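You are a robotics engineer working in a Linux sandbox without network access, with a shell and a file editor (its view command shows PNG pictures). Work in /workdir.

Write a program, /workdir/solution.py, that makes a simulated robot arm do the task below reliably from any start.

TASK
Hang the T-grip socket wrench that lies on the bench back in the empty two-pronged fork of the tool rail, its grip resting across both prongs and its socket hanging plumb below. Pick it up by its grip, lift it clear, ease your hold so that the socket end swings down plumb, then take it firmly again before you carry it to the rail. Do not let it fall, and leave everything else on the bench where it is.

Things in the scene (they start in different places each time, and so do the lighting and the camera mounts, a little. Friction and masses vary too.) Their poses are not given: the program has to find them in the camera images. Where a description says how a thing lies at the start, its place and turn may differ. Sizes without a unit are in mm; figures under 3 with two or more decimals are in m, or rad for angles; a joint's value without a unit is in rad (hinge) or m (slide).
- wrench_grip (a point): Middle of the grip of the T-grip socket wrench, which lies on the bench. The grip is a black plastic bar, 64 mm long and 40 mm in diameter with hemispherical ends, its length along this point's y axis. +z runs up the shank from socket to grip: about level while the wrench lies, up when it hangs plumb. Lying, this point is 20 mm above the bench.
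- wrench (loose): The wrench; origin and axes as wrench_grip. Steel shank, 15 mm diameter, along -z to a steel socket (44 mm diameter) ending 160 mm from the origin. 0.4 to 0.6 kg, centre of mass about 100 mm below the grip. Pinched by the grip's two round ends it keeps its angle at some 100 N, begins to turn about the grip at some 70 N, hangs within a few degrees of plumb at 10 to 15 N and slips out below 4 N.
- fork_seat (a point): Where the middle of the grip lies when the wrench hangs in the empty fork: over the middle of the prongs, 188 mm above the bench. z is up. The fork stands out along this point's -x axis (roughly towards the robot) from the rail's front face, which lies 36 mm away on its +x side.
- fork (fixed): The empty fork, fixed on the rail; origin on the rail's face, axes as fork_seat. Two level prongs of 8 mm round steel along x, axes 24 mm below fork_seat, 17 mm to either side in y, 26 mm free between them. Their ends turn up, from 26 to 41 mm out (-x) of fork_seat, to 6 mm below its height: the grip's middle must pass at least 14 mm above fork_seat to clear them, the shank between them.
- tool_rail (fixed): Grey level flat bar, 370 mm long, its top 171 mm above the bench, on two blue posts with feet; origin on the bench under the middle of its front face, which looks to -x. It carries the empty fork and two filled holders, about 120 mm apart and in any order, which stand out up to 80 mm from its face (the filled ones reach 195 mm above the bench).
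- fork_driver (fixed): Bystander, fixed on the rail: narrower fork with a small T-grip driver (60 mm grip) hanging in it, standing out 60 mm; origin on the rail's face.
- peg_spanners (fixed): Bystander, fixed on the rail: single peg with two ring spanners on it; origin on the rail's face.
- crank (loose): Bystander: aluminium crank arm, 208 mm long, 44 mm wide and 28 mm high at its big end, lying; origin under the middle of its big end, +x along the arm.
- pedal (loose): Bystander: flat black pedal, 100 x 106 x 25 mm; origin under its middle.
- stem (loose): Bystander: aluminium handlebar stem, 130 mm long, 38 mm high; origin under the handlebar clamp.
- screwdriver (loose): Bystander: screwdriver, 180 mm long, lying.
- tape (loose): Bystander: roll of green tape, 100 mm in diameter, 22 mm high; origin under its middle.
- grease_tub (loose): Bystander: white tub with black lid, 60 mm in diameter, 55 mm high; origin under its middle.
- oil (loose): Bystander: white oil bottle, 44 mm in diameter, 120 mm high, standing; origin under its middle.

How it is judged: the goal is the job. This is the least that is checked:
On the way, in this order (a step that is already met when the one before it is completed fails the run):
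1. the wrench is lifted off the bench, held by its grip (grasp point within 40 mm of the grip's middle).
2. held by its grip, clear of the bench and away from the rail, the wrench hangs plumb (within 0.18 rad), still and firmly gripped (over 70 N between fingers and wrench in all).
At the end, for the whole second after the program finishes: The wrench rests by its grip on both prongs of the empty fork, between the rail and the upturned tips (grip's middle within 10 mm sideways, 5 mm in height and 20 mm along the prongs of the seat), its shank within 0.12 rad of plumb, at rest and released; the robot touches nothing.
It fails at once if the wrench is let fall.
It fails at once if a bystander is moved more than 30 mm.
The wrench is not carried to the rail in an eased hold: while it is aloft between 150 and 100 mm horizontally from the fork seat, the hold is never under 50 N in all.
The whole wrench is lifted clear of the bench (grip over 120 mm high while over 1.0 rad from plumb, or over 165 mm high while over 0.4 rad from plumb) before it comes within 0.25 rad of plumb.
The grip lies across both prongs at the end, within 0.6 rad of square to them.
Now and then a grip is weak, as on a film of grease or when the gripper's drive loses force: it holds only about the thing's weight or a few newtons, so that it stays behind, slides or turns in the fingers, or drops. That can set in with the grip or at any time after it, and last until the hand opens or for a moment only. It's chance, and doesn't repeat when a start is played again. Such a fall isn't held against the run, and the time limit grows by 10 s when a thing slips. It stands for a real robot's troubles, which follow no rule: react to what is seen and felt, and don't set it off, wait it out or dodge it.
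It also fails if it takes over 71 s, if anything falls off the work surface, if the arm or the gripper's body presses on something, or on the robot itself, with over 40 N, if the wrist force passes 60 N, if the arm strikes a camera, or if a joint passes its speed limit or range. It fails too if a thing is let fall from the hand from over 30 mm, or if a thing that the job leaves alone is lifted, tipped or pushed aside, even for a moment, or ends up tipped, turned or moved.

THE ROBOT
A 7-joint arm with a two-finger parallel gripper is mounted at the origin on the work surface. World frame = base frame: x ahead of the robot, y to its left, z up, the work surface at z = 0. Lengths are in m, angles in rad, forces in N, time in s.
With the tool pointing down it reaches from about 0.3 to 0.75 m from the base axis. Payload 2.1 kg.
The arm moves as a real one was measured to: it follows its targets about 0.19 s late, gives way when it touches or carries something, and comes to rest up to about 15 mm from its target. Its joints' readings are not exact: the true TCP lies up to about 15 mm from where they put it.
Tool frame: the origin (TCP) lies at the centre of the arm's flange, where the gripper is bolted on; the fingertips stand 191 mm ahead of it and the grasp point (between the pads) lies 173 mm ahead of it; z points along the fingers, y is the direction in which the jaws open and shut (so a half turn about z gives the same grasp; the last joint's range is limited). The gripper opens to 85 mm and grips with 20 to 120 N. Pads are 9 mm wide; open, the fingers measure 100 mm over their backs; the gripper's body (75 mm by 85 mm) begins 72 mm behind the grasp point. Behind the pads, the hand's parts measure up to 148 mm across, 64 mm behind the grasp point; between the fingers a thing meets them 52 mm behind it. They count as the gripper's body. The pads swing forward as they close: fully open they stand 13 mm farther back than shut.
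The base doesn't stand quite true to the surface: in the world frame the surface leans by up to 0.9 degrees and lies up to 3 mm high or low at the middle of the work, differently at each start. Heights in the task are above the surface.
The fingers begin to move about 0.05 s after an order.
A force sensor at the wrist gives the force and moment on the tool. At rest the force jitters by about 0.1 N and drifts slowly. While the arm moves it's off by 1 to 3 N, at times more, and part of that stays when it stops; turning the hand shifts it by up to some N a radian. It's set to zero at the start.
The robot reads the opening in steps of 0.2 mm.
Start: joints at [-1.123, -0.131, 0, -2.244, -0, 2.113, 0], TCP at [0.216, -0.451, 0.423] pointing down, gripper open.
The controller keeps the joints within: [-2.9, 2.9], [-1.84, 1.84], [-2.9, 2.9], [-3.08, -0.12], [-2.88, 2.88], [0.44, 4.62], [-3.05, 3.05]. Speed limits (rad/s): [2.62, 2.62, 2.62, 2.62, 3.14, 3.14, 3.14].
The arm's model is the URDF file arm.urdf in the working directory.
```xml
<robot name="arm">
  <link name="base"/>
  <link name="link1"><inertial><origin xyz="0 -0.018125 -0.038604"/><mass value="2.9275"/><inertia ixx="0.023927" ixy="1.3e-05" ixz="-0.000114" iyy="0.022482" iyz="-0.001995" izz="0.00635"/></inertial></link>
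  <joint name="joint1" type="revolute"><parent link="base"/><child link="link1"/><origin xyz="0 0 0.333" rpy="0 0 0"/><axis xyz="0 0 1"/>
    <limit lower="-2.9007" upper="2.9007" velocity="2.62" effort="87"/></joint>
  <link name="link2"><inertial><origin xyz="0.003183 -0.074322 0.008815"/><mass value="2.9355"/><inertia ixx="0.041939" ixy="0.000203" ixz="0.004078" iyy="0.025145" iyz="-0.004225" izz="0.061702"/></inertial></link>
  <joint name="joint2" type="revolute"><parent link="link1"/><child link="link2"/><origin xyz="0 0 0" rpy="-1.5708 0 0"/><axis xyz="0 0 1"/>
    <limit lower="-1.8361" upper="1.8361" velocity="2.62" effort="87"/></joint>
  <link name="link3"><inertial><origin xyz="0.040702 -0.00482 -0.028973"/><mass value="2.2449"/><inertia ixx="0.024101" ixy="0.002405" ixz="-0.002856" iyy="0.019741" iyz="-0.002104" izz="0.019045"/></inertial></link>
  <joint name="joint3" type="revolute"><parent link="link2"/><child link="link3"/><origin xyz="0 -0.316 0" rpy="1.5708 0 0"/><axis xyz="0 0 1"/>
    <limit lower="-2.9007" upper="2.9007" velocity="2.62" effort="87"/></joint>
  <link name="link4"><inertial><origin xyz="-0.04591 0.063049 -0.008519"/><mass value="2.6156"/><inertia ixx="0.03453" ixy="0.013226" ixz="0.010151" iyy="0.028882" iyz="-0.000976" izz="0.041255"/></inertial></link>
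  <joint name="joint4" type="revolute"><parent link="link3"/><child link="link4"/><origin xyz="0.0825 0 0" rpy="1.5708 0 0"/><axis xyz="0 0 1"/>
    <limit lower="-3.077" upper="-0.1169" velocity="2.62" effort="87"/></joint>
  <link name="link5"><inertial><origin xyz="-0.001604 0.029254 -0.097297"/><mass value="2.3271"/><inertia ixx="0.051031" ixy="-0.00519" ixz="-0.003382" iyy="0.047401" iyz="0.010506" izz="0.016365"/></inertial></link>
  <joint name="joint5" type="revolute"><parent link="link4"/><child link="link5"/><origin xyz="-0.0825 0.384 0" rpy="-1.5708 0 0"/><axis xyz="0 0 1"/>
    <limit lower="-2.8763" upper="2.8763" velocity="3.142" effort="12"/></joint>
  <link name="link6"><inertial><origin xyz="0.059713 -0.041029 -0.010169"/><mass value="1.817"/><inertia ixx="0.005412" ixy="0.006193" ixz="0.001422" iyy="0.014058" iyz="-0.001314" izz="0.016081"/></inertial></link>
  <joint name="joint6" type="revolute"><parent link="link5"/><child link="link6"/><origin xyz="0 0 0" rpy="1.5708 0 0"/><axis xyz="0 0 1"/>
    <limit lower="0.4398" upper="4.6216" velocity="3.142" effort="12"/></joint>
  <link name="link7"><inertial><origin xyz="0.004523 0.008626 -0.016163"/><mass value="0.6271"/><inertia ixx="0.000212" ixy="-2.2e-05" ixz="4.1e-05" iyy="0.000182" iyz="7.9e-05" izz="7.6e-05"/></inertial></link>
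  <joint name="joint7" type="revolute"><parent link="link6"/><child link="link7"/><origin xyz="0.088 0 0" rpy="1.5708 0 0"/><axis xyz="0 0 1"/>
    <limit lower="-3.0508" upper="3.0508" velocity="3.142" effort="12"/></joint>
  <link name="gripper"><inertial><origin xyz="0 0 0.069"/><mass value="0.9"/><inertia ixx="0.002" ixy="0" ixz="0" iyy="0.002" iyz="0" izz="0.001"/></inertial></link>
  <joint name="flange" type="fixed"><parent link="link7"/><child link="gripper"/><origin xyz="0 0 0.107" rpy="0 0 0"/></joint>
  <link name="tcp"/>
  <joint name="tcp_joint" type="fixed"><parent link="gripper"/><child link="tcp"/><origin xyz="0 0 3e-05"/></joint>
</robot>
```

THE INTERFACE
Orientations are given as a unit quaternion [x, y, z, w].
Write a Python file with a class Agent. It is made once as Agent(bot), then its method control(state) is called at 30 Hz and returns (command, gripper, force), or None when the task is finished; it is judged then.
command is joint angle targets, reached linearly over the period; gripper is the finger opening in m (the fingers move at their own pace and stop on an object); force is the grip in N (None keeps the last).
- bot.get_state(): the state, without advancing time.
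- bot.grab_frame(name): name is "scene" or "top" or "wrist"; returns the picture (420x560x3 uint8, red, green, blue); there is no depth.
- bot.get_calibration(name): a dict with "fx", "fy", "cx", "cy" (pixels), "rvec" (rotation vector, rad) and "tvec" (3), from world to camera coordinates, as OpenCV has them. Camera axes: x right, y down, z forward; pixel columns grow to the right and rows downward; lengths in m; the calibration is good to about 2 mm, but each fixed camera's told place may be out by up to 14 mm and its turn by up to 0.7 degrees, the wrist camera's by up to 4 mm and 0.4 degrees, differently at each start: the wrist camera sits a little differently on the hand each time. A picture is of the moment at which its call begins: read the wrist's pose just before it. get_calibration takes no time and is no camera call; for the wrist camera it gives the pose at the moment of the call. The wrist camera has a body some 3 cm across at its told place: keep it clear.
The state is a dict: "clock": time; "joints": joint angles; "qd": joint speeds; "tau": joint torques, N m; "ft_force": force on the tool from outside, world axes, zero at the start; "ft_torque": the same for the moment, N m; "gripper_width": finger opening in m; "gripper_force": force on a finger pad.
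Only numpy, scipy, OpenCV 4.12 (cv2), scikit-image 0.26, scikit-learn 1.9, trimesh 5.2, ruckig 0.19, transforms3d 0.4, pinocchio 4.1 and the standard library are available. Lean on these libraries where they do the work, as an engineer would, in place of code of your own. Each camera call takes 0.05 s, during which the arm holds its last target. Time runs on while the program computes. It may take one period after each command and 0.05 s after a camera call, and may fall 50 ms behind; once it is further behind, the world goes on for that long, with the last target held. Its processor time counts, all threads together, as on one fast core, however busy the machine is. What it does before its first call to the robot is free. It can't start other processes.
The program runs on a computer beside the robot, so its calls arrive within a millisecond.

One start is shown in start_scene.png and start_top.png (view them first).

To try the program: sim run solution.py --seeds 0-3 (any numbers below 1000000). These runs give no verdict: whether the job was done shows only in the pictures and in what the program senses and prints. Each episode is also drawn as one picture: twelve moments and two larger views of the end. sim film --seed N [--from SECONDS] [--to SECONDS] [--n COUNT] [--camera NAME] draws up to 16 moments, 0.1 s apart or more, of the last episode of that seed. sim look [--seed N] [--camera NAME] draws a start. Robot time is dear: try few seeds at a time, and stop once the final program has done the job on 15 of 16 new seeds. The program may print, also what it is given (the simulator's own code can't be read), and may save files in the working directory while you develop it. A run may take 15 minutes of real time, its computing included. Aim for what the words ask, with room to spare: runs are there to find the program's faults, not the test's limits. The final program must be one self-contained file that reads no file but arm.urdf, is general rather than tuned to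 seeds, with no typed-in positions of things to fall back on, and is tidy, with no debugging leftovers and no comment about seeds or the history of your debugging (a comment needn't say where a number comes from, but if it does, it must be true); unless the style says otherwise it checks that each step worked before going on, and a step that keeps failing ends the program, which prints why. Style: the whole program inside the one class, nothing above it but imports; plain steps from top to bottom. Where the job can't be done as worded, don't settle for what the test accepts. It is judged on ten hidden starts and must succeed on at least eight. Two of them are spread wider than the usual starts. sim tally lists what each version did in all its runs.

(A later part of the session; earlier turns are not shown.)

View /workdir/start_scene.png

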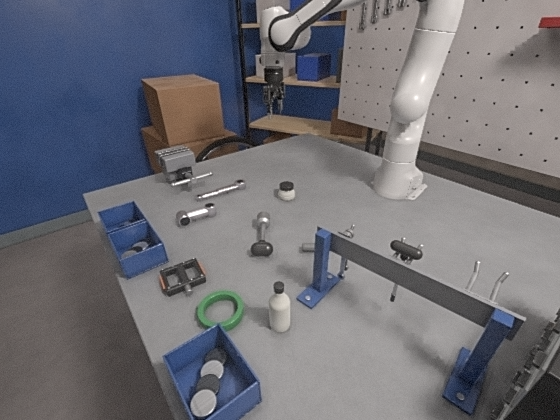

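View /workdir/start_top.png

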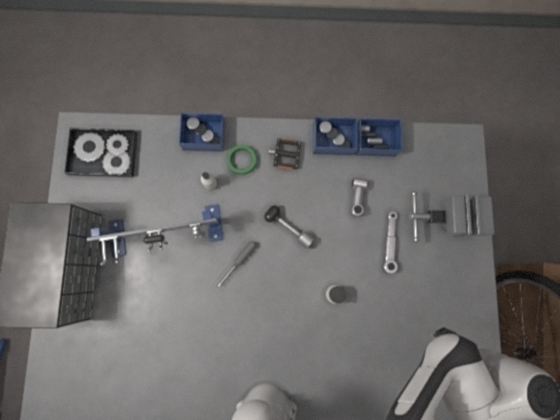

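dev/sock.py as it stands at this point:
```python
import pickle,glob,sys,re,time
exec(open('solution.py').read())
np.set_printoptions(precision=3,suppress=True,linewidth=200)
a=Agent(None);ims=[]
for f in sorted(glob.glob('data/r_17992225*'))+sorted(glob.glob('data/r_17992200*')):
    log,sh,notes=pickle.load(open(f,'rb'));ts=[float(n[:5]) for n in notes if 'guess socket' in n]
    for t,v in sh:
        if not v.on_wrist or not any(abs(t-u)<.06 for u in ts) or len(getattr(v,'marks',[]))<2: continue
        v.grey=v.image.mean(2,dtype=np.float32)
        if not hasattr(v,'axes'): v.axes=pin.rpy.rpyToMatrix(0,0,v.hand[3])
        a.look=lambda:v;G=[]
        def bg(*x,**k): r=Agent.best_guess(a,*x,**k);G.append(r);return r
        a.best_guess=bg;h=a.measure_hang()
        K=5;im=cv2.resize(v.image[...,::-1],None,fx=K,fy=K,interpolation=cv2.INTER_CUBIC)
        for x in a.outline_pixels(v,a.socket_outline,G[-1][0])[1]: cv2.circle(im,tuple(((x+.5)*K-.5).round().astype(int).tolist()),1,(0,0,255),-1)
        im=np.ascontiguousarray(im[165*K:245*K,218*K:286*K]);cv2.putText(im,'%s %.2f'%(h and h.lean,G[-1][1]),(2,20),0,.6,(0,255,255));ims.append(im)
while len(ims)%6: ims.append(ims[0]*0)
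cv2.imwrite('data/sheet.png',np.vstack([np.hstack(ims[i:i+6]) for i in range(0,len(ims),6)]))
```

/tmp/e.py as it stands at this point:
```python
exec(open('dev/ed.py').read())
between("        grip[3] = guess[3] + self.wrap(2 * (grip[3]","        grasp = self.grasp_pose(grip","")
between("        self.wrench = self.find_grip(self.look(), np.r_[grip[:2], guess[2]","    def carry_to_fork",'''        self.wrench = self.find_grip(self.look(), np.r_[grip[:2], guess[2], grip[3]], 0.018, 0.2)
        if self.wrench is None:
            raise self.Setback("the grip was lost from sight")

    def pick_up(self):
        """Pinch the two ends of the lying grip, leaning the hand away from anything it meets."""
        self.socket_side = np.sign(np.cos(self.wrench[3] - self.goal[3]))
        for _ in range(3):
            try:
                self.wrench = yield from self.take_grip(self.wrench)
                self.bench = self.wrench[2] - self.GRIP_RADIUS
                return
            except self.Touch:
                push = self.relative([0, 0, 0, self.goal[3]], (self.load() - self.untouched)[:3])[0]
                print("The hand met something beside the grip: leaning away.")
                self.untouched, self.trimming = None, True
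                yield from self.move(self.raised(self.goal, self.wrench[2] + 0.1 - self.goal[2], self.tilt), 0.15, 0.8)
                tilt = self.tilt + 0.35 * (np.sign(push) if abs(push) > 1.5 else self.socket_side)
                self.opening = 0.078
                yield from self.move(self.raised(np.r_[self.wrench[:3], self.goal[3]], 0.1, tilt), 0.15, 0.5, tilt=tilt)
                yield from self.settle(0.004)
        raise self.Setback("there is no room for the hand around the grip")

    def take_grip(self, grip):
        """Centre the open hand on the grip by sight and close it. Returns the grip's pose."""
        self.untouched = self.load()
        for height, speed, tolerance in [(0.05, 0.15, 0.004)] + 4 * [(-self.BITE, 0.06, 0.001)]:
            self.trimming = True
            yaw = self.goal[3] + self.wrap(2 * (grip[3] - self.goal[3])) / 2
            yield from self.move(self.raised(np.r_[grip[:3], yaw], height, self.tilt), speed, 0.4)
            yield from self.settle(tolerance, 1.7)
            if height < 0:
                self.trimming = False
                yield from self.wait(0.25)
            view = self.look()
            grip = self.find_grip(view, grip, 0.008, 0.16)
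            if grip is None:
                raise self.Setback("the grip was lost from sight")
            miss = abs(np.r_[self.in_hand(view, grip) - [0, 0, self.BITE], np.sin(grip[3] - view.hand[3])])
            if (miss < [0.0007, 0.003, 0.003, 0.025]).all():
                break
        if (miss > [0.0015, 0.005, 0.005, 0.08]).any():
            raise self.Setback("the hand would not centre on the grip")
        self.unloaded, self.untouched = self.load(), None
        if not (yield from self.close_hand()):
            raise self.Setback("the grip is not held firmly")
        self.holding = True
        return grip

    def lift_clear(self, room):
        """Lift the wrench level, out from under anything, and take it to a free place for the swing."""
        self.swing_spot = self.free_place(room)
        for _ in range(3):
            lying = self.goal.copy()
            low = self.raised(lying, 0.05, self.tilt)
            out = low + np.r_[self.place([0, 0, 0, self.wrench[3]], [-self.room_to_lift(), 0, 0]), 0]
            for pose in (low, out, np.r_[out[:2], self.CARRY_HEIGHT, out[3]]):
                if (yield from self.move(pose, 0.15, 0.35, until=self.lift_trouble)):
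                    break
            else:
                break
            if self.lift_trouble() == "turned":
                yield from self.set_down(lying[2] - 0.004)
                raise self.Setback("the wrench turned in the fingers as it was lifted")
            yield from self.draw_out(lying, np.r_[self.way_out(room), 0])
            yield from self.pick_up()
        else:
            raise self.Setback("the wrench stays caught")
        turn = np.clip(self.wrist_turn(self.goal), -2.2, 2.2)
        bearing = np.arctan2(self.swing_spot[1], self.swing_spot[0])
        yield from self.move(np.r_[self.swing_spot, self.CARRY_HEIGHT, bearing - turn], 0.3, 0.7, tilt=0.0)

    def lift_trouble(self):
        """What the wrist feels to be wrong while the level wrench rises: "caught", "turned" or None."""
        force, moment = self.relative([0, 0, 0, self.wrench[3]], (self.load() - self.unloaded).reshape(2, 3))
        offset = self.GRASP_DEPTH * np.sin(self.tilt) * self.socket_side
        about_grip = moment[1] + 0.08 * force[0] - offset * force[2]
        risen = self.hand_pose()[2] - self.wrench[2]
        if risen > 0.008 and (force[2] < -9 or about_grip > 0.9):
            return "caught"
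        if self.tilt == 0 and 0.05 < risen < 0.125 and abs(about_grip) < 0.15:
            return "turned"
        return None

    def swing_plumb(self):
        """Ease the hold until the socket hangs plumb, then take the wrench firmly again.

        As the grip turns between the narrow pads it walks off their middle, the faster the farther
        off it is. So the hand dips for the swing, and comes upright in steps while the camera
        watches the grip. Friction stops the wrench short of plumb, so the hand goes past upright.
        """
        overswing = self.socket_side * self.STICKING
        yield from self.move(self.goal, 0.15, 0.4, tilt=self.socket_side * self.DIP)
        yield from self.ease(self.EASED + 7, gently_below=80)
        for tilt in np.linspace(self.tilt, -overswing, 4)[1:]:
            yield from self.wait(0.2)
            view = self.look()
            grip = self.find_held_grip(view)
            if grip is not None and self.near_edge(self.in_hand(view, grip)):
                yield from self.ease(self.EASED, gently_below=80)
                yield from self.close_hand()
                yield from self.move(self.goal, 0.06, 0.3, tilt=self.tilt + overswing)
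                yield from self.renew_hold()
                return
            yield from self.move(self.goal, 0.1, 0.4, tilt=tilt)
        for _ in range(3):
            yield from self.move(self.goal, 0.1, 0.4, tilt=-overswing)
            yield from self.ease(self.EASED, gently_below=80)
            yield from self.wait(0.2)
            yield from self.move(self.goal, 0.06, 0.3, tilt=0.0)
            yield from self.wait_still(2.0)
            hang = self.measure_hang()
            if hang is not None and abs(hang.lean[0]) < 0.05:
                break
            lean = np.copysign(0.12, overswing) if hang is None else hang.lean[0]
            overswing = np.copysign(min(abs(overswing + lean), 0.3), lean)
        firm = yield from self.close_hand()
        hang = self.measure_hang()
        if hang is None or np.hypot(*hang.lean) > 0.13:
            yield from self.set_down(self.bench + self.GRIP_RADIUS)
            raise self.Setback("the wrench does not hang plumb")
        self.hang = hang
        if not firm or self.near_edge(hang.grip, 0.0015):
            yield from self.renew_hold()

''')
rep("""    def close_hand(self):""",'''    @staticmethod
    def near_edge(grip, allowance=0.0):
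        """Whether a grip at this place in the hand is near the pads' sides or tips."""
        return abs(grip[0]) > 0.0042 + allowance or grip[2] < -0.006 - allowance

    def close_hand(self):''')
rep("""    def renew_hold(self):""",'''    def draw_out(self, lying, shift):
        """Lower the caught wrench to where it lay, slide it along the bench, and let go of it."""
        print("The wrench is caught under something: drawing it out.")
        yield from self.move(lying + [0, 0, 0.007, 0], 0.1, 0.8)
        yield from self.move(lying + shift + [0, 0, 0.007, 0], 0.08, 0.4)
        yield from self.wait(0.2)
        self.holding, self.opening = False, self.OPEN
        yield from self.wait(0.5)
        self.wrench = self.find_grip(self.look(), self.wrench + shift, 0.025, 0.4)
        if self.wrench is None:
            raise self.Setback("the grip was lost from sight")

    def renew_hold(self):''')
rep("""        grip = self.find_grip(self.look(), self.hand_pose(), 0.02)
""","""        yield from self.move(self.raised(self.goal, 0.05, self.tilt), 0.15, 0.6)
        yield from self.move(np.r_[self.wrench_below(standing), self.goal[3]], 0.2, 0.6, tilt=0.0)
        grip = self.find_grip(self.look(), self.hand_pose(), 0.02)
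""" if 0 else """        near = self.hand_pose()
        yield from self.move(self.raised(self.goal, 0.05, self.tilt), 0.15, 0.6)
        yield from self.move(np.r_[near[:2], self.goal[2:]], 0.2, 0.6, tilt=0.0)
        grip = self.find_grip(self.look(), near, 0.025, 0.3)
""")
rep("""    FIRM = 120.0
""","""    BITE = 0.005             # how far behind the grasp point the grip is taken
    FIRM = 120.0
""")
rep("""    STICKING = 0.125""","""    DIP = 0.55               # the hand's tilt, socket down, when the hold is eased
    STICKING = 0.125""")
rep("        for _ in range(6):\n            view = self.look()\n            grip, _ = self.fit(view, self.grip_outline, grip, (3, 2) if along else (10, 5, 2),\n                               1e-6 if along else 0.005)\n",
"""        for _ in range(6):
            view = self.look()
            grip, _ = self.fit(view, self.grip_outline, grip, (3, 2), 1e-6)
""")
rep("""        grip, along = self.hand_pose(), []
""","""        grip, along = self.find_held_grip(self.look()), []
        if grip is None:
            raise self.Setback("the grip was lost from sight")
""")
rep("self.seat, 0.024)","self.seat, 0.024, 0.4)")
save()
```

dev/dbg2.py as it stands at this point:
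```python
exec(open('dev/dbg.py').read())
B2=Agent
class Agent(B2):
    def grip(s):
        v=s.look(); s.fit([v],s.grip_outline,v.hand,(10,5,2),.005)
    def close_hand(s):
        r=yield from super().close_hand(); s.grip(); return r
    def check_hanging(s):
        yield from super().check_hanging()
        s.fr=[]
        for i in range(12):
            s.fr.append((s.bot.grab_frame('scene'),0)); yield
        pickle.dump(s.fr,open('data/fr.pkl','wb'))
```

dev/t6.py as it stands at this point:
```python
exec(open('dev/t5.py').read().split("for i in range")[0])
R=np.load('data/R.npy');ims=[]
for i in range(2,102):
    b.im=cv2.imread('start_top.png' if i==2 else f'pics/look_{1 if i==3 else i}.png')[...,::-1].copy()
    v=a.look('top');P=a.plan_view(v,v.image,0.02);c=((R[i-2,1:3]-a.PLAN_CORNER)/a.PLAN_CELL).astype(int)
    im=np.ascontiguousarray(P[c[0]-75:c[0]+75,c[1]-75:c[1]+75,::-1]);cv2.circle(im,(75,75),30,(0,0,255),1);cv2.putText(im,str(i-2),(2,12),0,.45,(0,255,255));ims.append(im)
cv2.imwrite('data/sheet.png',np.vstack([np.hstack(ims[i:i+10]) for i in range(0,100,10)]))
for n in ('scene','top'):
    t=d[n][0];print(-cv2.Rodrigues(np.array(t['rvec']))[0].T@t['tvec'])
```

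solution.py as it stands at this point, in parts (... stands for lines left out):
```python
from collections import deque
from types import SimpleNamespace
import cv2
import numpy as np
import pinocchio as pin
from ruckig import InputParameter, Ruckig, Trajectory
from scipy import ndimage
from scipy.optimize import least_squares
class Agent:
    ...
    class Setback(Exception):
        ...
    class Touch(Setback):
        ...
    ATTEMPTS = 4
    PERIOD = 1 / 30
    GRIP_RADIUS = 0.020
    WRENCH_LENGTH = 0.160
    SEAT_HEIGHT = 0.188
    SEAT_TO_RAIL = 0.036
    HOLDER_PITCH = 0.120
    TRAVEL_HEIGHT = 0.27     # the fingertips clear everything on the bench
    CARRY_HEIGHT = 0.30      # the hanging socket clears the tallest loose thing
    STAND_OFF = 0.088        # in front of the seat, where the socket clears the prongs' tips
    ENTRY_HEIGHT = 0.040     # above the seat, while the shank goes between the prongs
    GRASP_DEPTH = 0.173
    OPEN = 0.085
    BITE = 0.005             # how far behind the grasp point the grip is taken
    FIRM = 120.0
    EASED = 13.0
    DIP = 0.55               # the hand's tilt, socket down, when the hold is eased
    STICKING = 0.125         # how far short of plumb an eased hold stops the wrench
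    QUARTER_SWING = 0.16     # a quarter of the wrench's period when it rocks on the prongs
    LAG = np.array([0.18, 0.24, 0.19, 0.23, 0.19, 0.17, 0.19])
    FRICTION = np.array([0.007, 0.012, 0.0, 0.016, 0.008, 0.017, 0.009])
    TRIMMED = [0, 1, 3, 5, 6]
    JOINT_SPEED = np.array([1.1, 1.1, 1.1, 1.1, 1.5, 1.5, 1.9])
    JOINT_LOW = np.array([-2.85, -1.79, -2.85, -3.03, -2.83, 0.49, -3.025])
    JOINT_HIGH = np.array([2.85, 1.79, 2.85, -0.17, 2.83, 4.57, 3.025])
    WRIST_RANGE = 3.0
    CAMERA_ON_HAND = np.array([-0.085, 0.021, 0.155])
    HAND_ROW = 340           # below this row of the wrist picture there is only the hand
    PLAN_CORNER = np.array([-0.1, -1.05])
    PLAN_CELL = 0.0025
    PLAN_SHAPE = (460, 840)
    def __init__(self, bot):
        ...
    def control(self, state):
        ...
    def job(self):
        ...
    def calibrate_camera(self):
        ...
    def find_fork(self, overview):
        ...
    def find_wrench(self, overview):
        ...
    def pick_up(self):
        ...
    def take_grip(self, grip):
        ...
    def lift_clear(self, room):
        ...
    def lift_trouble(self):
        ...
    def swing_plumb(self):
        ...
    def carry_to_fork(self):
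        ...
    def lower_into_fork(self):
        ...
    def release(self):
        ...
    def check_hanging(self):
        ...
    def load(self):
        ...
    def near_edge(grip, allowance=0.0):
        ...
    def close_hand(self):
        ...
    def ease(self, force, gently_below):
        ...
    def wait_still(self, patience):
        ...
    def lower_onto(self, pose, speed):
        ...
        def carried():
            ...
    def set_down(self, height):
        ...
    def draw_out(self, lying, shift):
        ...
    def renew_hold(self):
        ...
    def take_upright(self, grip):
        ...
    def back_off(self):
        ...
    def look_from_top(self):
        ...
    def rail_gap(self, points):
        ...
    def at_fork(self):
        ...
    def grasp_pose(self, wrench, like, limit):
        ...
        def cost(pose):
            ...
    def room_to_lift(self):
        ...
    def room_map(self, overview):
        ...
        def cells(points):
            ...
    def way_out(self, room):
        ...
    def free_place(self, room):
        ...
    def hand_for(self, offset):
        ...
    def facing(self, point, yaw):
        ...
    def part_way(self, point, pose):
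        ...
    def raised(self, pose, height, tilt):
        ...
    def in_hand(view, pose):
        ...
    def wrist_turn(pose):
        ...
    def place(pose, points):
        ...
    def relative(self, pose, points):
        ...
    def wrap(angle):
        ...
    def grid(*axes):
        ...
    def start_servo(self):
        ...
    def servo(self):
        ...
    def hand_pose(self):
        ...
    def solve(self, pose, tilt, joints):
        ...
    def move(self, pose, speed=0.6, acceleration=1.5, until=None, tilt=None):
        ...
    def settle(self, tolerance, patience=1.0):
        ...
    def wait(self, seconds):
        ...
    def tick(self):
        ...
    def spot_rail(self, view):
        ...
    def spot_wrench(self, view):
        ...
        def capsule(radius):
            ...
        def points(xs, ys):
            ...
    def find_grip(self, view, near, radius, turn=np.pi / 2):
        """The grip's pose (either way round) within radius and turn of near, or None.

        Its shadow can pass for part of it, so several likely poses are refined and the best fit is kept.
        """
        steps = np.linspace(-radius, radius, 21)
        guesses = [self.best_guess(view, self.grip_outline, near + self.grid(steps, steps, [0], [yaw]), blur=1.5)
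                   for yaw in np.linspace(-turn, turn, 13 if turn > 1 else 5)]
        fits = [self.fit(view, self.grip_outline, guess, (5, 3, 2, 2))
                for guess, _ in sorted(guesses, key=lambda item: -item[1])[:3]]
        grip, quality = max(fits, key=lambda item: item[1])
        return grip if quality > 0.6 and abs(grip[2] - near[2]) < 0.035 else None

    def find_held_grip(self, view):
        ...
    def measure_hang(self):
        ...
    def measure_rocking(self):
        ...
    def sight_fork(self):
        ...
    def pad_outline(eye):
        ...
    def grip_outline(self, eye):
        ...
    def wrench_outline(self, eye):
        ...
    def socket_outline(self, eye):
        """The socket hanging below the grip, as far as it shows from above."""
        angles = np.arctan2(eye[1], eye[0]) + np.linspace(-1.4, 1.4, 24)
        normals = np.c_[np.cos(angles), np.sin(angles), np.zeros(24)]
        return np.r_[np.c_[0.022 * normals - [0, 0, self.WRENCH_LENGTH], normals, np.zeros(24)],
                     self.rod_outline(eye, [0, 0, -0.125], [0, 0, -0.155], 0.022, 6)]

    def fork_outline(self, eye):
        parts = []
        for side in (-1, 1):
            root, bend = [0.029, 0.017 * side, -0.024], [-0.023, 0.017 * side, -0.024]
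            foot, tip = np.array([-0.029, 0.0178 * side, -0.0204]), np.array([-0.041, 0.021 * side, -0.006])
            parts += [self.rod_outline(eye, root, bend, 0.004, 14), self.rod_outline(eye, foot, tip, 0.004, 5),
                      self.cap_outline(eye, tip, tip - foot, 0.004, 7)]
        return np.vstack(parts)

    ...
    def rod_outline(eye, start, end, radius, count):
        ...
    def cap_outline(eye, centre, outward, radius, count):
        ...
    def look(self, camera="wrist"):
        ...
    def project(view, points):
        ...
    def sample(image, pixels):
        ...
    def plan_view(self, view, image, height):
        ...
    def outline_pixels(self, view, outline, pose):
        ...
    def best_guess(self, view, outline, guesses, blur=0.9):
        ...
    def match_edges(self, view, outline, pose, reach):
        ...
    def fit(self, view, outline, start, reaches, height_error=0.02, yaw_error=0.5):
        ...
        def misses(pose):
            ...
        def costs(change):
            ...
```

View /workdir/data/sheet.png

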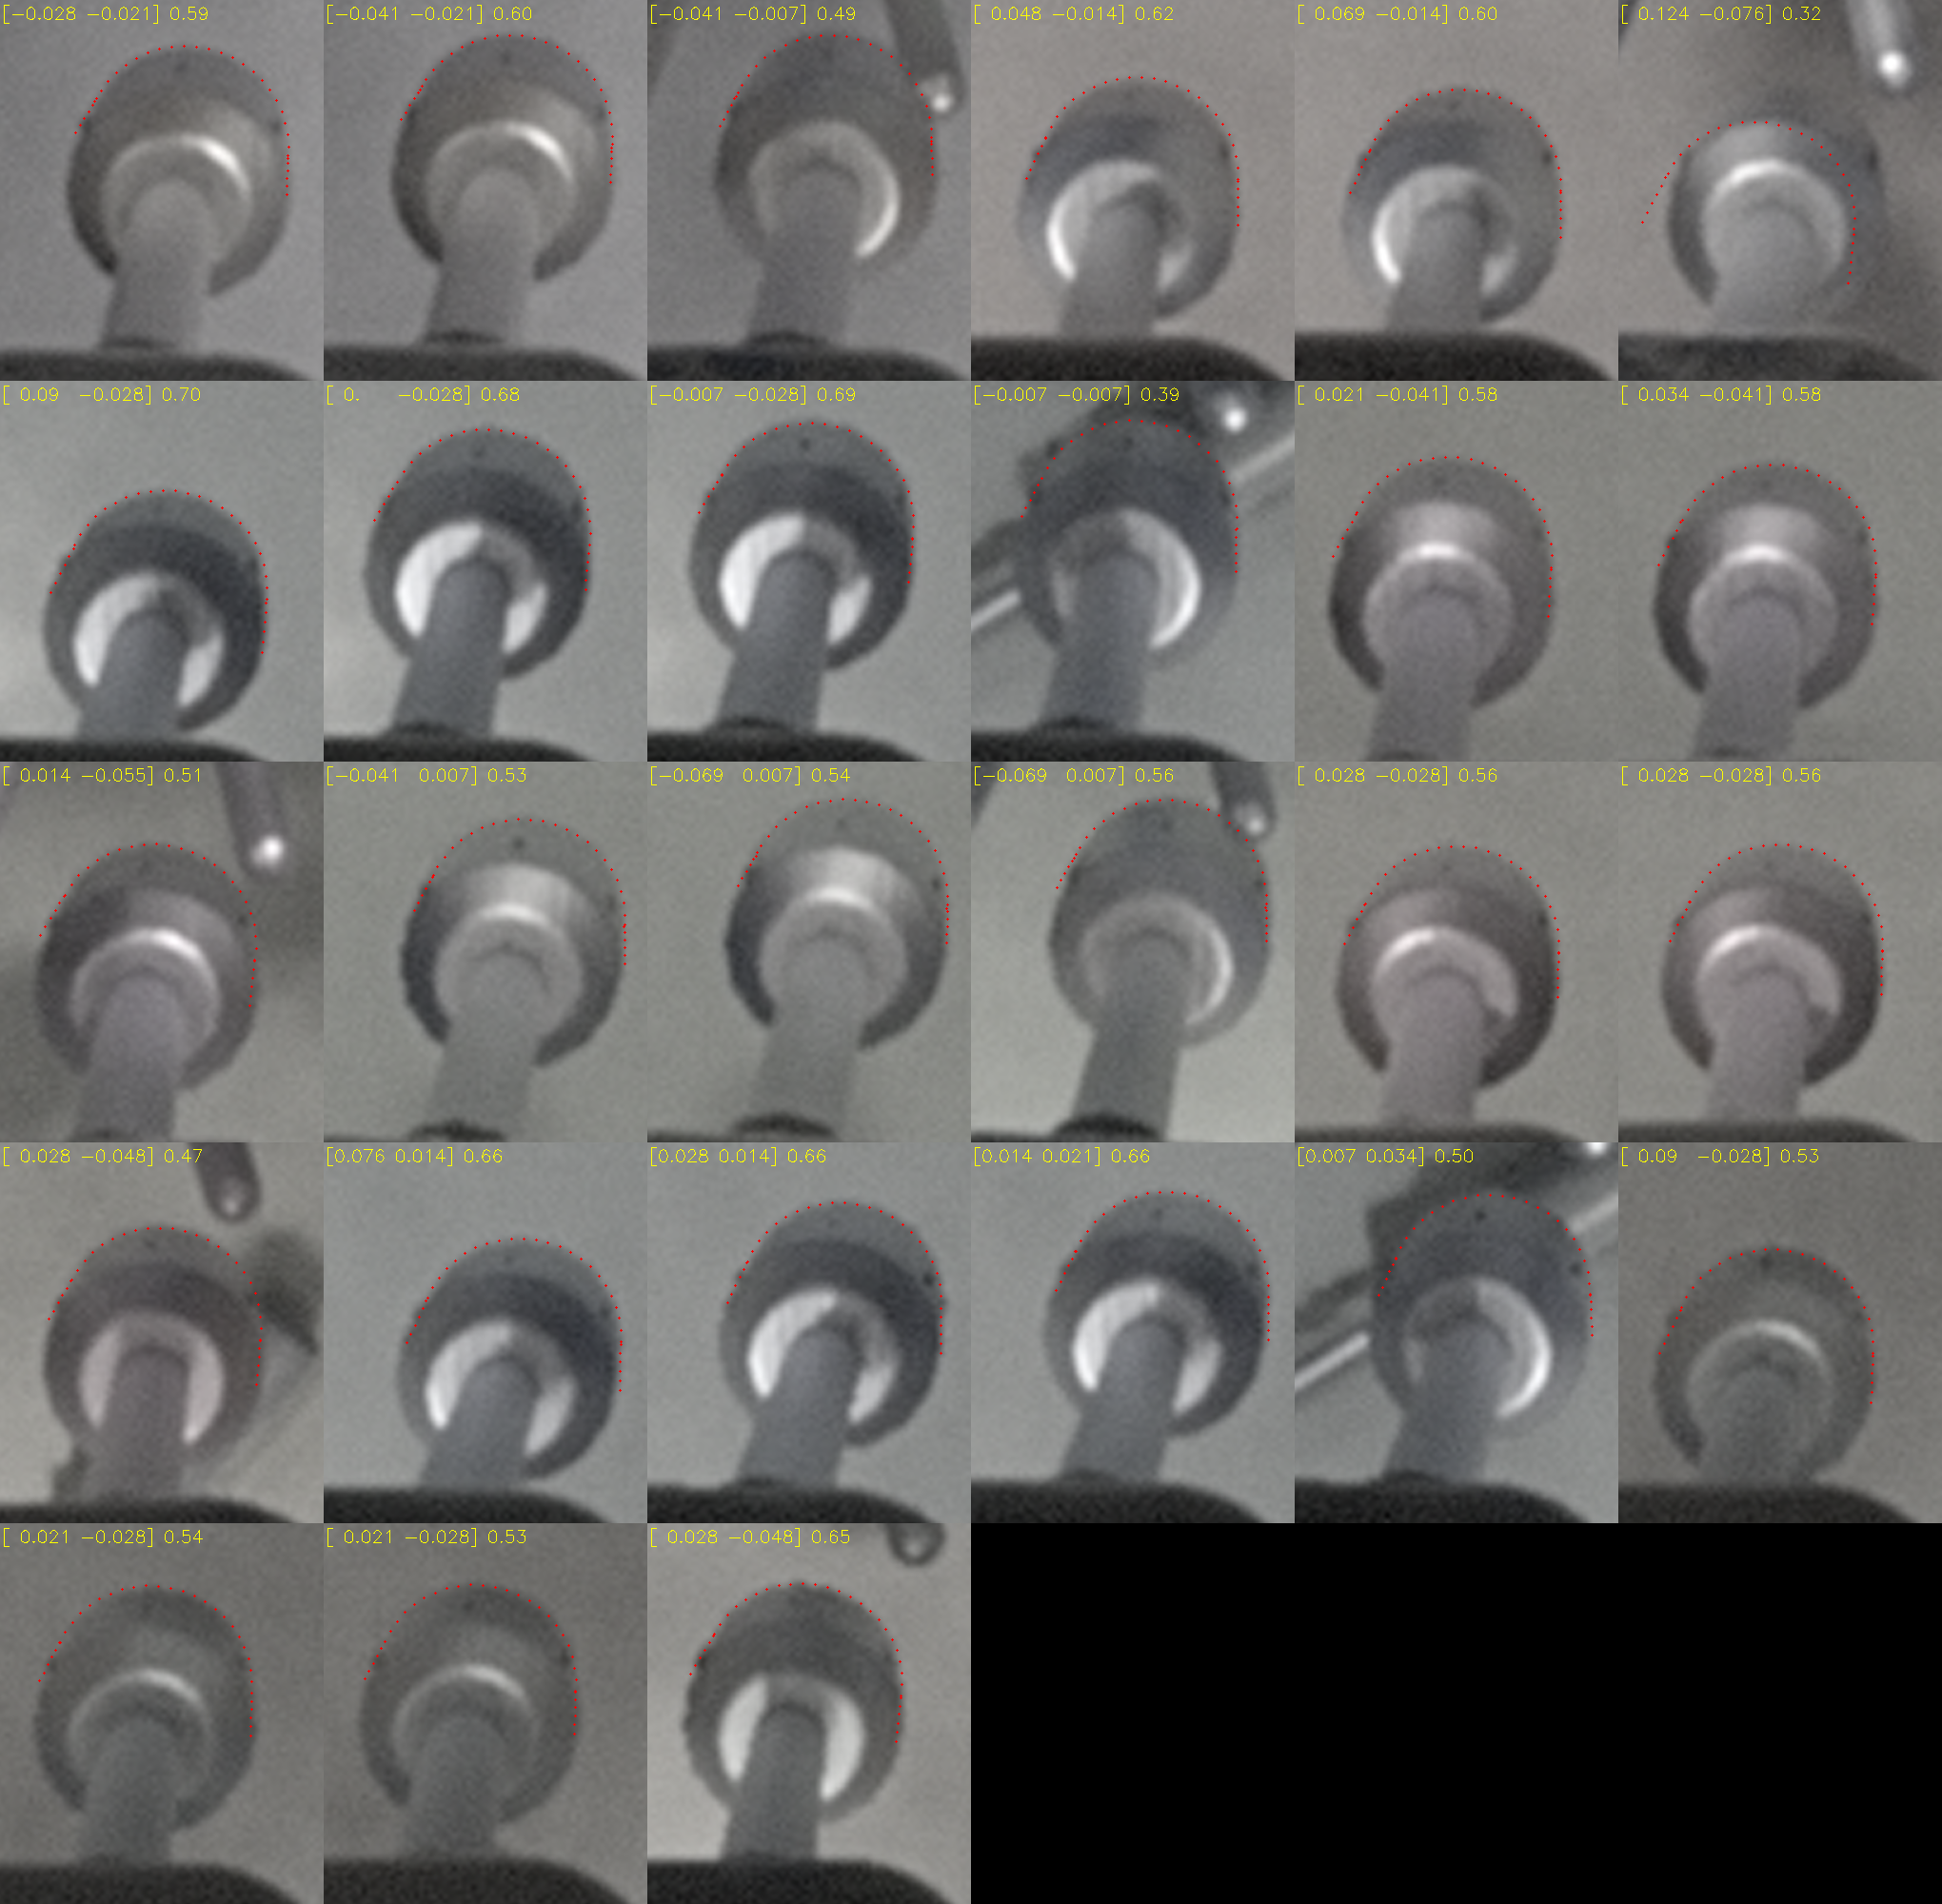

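```bash
cd /workdir && cat > /tmp/e.py <<'E'
exec(open('dev/ed.py').read())
between('        """The socket hanging below the grip','    def fork_outline','''        """The socket hanging below the grip: its lower rim, its sides, and the flat on its top."""
        def rim(radius, depth, half_angle):
            angles = np.arctan2(eye[1], eye[0]) + np.linspace(-half_angle, half_angle, 24)
            normals = np.c_[np.cos(angles), np.sin(angles), np.zeros(24)]
            return np.c_[radius * normals - [0, 0, depth], normals, np.zeros(24)]

        return np.r_[rim(0.022, self.WRENCH_LENGTH, 1.4), rim(0.0135, 0.105, 2.1),
                     self.rod_outline(eye, [0, 0, -0.125], [0, 0, -0.155], 0.022, 6)]

''')
save()
E
python /tmp/e.py; python - <<'E'
import pickle,glob
src=open('solution.py').read()
exec(src);V=[]
for f in sorted(glob.glob('data/r_17992225*')):
    log,sh,notes=pickle.load(open(f,'rb'));ts=[float(n[:5]) for n in notes if 'guess socket' in n]
    for t,v in sh:
        if v.on_wrist and any(abs(t-u)<.06 for u in ts) and len(getattr(v,'marks',[]))==2:
            v.grey=v.image.mean(2,dtype=np.float32);V.append(v)
a=Agent(None);G=[a.find_held_grip(v) for v in V]
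for r in (.012,.013,.014,.015):
  row=[]
  for z in (.098,.102,.106,.11,.114):
    exec(src.replace('rim(0.0135, 0.105','rim(%f, %f'%(r,z)));a=Agent(None);S=[]
    for v,g in zip(V,G):
        sh=a.place([0,0,0,v.hand[3]],a.grid(np.arange(-.015,.02,.001),np.arange(-.012,.008,.001),[0]));S.append(a.best_guess(v,a.socket_outline,g+np.c_[sh,np.zeros(len(sh))])[1])
    row.append('%.3f/%.2f'%(np.mean(S),min(S)))
  print(r,row)
E
```

```text
0.012 ['0.389/0.21', '0.411/0.22', '0.427/0.24', '0.449/0.26', '0.463/0.27']
0.013 ['0.397/0.23', '0.416/0.23', '0.444/0.24', '0.472/0.25', '0.492/0.27']
0.014 ['0.403/0.23', '0.431/0.25', '0.459/0.26', '0.487/0.28', '0.515/0.29']
0.015 ['0.414/0.22', '0.438/0.22', '0.464/0.24', '0.490/0.26', '0.512/0.29']
```

```bash
cd /workdir && python - <<'E'
import pickle,glob
src=open('solution.py').read()
exec(src);V=[]
for f in sorted(glob.glob('data/r_17992225*')):
    log,sh,notes=pickle.load(open(f,'rb'));ts=[float(n[:5]) for n in notes if 'guess socket' in n]
    for t,v in sh:
        if v.on_wrist and any(abs(t-u)<.06 for u in ts) and len(getattr(v,'marks',[]))==2:
            v.grey=v.image.mean(2,dtype=np.float32);V.append(v)
a=Agent(None);G=[a.find_held_grip(v) for v in V]
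for r in (.013,.0135,.014,.0145):
  row=[]
  for z in (.114,.117,.12,.123,.126):
    exec(src.replace('rim(0.0135, 0.105','rim(%f, %f'%(r,z)));a=Agent(None);S=[]
    for v,g in zip(V,G):
        sh=a.place([0,0,0,v.hand[3]],a.grid(np.arange(-.015,.02,.001),np.arange(-.012,.008,.001),[0]));S.append(a.best_guess(v,a.socket_outline,g+np.c_[sh,np.zeros(len(sh))])[1])
    row.append('%.3f/%.2f'%(np.mean(S),min(S)))
  print(r,row)
E
```

```text
0.013 ['0.492/0.27', '0.497/0.27', '0.496/0.29', '0.492/0.30', '0.481/0.30']
0.0135 ['0.502/0.28', '0.514/0.28', '0.515/0.30', '0.511/0.30', '0.504/0.31']
0.014 ['0.515/0.29', '0.526/0.30', '0.528/0.31', '0.530/0.33', '0.522/0.35']
0.0145 ['0.519/0.29', '0.531/0.31', '0.541/0.33', '0.540/0.35', '0.530/0.37']
```

```bash
cd /workdir && cat > /tmp/e.py <<'E'
exec(open('dev/ed.py').read())
rep("rim(0.0135, 0.105, 2.1)","rim(0.0145, 0.121, 2.1)")
between("        As the grip turns between","        for _ in range(3):\n            yield from self.move(self.goal, 0.1, 0.4, tilt=-overswing)",'''        A grip that turns under a hard pinch walks off the narrow pads, so the hand dips first and
        the socket starts to swing under a lighter one. Friction stops the wrench short of plumb,
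        so the hand then goes a little past upright and back.
        """
        overswing = self.socket_side * self.STICKING
        yield from self.move(self.goal, 0.15, 0.4, tilt=self.socket_side * self.DIP)
        yield from self.ease(1.5 * self.EASED, gently_below=80)
        yield from self.wait(0.2)
''')
rep("if not firm or self.near_edge(hang.grip, 0.0015):","if not firm or abs(hang.grip[0]) > 0.0055 or hang.grip[2] < -0.007:")
between("    @staticmethod\n    def near_edge","    def close_hand","")
between("        near = self.hand_pose()\n","        if grip is None:\n            raise self.Setback(\"the wrench did not stay","        grip = self.find_grip(self.look(), self.hand_pose(), 0.02, 0.3)\n")
rep("[:3]]\n        grip, quality = max","[:4]]\n        grip, quality = max")
save()
E
python /tmp/e.py; sed -i '/def near_edge/,+1d' dev/dbg.py; python dev/sock.py
cat > dev/inj.py <<'E'
exec(open('dev/dbg.py').read())
Dbg=Agent
PLAN=eval(open('dev/plan').read())
class Agent(Dbg):
    """faults injected by overriding the opening"""
    def __init__(s,bot):
        super().__init__(bot); s.fault=None; s.t0=None; s.done=False; s.lim=70
    def note(s,*a):
        super().note(*a)
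        if a[0]=='>pick_up' and s.fault is None:
            s.fault=PLAN[min(PLAN,key=lambda k:np.hypot(k[0]-s.wrench[0],k[1]-s.wrench[1]))]; print('FAULT',s.fault)
        if s.fault and a[0]=='>'+s.fault[0] and s.t0 is None: s.t0=s.state['clock']+s.fault[1]
        if a[0][0]=='>' and s.t0: print('  %.1f'%s.state['clock'],a[0])
    def control(s,st):
        r=super().control(st)
        if r is not None and s.t0 is not None and st['clock']>s.t0 and not s.done:
            if r[1]>0.08: s.done=True
            else: r=(r[0],max(r[1],s.fault[2]) if st['clock']<s.t0+s.fault[3] else r[1],r[2])
        return r
E
cat > dev/mkplan.py <<'E'
import numpy as np,sys
R=np.load('data/R.npy');P=eval(sys.argv[1])
open('dev/plan','w').write(repr({tuple(R[k,1:3].tolist()):v for k,v in P.items()}))
E
python dev/mkplan.py "{47:('carry_to_fork',0.5,0.0631,99),63:('lower_into_fork',1.5,0.07,0.5),97:('lower_onto',0.0,0.07,0.5),44:('carry_to_fork',0.0,0.07,0.5)}"; sim run dev/inj.py --seeds 47,63,97,44
```

View /workdir/data/sheet.png

```text
seed 47: ran (52.45 s, 0.93 s of it while the program computed)
  peaks (forces smoothed over 0.04 s; joint_speed as a share of its limit): {'wrist_N': 8.25, 'joint_speed': 0.56}
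  printed:
    FAULT ('carry_to_fork', 0.5, 0.0631, 99)
    11.9 took [-0.5  1.7  6.2] side -1.0 mount [-1.4  2.2  6.6] w58.3
    23.1 hang (array([0.5, 0.3, 4.3]), array([-0.034,  0.007])) F13 w62.8
    23.5 hang (array([0.7, 0.1, 2.4]), array([-0.048,  0.007])) F129 w57.9
      23.5 >carry_to_fork
      25.2 >renew_hold
    The hold is poor: taking the grip anew.
      26.2 >set_down
      26.2 >lower_onto
      27.8 >take_upright
    35.8 took [-0.4 -0.4  4.2] side -1.0 mount [-1.4  2.2  6.6] w57.9
    38.1 hang (array([0.2, 0.1, 1.4]), array([-0.007, -0.014])) F129 w57.9
      40.2 >lower_into_fork
    41.9 hang (array([0.2, 0.1, 1.7]), array([-0.007, -0.007])) F129 w57.9
      45.5 >lower_onto
      47.1 >release
    rocking 0.0036
      50.8 >check_hanging
    on seat [-1.8 -1.3 -7.1] -0.039
    The wrench hangs in the fork after 50.9 s.
    TAG 1799222743_4860
seed 63: ran (52.99 s, 0.94 s of it while the program computed)
  peaks (forces smoothed over 0.04 s; joint_speed as a share of its limit): {'wrist_N': 9.27, 'joint_speed': 0.59}
  printed:
    FAULT ('lower_into_fork', 1.5, 0.07, 0.5)
    12.3 took [0.  0.5 7.5] side 1.0 mount [-3.4  3.8  3.7] w58.5
    23.1 hang (array([ 0.4, -0. ,  4.1]), array([0.069, 0.   ])) F14 w62.8
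    25.8 hang (array([ 0.2, -0. ,  4.2]), array([0.048, 0.   ])) F14 w62.8
    26.3 hang (array([ 0.1, -0.1,  2.8]), array([0.041, 0.007])) F129 w58.3
      28.9 >lower_into_fork
    30.2 hang (array([ 0.5, -0.2,  3. ]), array([ 0.034, -0.021])) F129 w58.3
    Attempt 1 failed at 30.6 s: the wrench slipped out of the fingers.
      30.6 >back_off
      32.2 >take_upright
    39.9 took [-0.1 -0.3  5.4] side 1.0 mount [-3.4  3.8  3.7] w58.3
    41.7 hang (array([ 4.1, -0.4,  1.4]), array([-0.041,  0.   ])) F136 w56.9
      41.7 >lower_into_fork
    42.5 hang (array([ 5.9, -0.4,  1.1]), array([-0.097,  0.   ])) F127 w56.5
      46.5 >lower_onto
      47.7 >release
    rocking 0.0055
      51.5 >check_hanging
    on seat [ 0.2 -0.4  4.6] 0.031
    The wrench hangs in the fork after 51.6 s.
    TAG 1799222749_1834
seed 97: ran (55.47 s, 0.98 s of it while the program computed)
  peaks (forces smoothed over 0.04 s; joint_speed as a share of its limit): {'wrist_N': 8.44, 'joint_speed': 0.48}
  printed:
    FAULT ('lower_onto', 0.0, 0.07, 0.5)
    12.8 took [0.5 2.7 7.5] side 1.0 mount [-2.8  1.8  4. ] w58.5
    23.7 hang (array([0.8, 0.1, 4.9]), array([ 0.062, -0.014])) F13 w62.8
    27.1 hang (array([1. , 0.1, 4.5]), array([ 0.041, -0.007])) F13 w62.8
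    27.6 hang (array([ 1. , -0.1,  3.1]), array([ 0.055, -0.007])) F129 w58.1
    31.6 hang (array([ 1. , -0.2,  3.3]), array([ 0.034, -0.021])) F129 w58.1
      35.3 >lower_onto
    Attempt 1 failed at 35.5 s: the wrench slipped out of the fingers.
      35.5 >back_off
      37.2 >take_upright
    42.1 took [-0.4  0.7  7.3] side 1.0 mount [-2.8  1.8  4. ] w58.3
    43.9 hang (array([ 0. , -0.2,  4.7]), array([ 0.11, -0.  ])) F129 w58.3
      43.9 >lower_into_fork
    45.2 hang (array([ 0.1, -0.3,  4.6]), array([-0.007, -0.069])) F129 w58.3
      49.0 >lower_onto
      50.4 >release
    rocking 0.0094
      53.9 >check_hanging
    on seat [-1.2 -3.2 -2.9] -0.248
    The wrench hangs in the fork after 54.0 s.
    TAG 1799222755_0736
seed 44: ran (60.26 s, 0.92 s of it while the program computed)
  peaks (forces smoothed over 0.04 s; joint_speed as a share of its limit): {'wrist_N': 10.96, 'joint_speed': 0.55}
  printed:
    FAULT ('carry_to_fork', 0.0, 0.07, 0.5)
    11.8 took [0.7 0.8 7.4] side -1.0 mount [-3.1  4.3  0.5] w58.5
    22.0 hang (array([7.5, 0.4, 8.8]), array([-0.055,  0.028])) F8 w61.6
    24.6 hang (array([7.9, 0.4, 8.4]), array([-0.034,  0.028])) F7 w61.6
    25.0 hang (array([8.2, 0.2, 6.5]), array([-0.007,  0.034])) F125 w56.0
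    The hold is poor: taking the grip anew.
    33.5 took [-0.2  1.4  6.5] side -1.0 mount [-3.1  4.3  0.5] w58.3
    35.8 hang (array([0.2, 0. , 4.2]), array([ 0.   , -0.014])) F129 w58.3
      35.8 >carry_to_fork
    Attempt 1 failed at 36.0 s: the wrench slipped out of the fingers.
      36.0 >back_off
      37.1 >take_upright
    43.9 took [0.2 0.2 5.3] side -1.0 mount [-3.1  4.3  0.5] w58.1
    46.2 hang (array([ 0.7, -0.1,  2.6]), array([-0.007, -0.028])) F129 w58.1
      46.2 >carry_to_fork
      48.2 >lower_into_fork
    49.9 hang (array([0.6, 0.1, 3.2]), array([ 0.   , -0.014])) F129 w58.1
      53.7 >lower_onto
      55.1 >release
    rocking 0.0047
      58.7 >check_hanging
    on seat [-2.2  0.9 -4.6] -0.047
    The wrench hangs in the fork after 58.8 s.
    TAG 1799222774_8507
seed 44 drawn, picture: /workdir/pics/film_33_44.png
seed 47 drawn, picture: /workdir/pics/film_33_47.png
seed 63 drawn, picture: /workdir/pics/film_33_63.png
seed 97 drawn, picture: /workdir/pics/film_33_97.png
4 run
```

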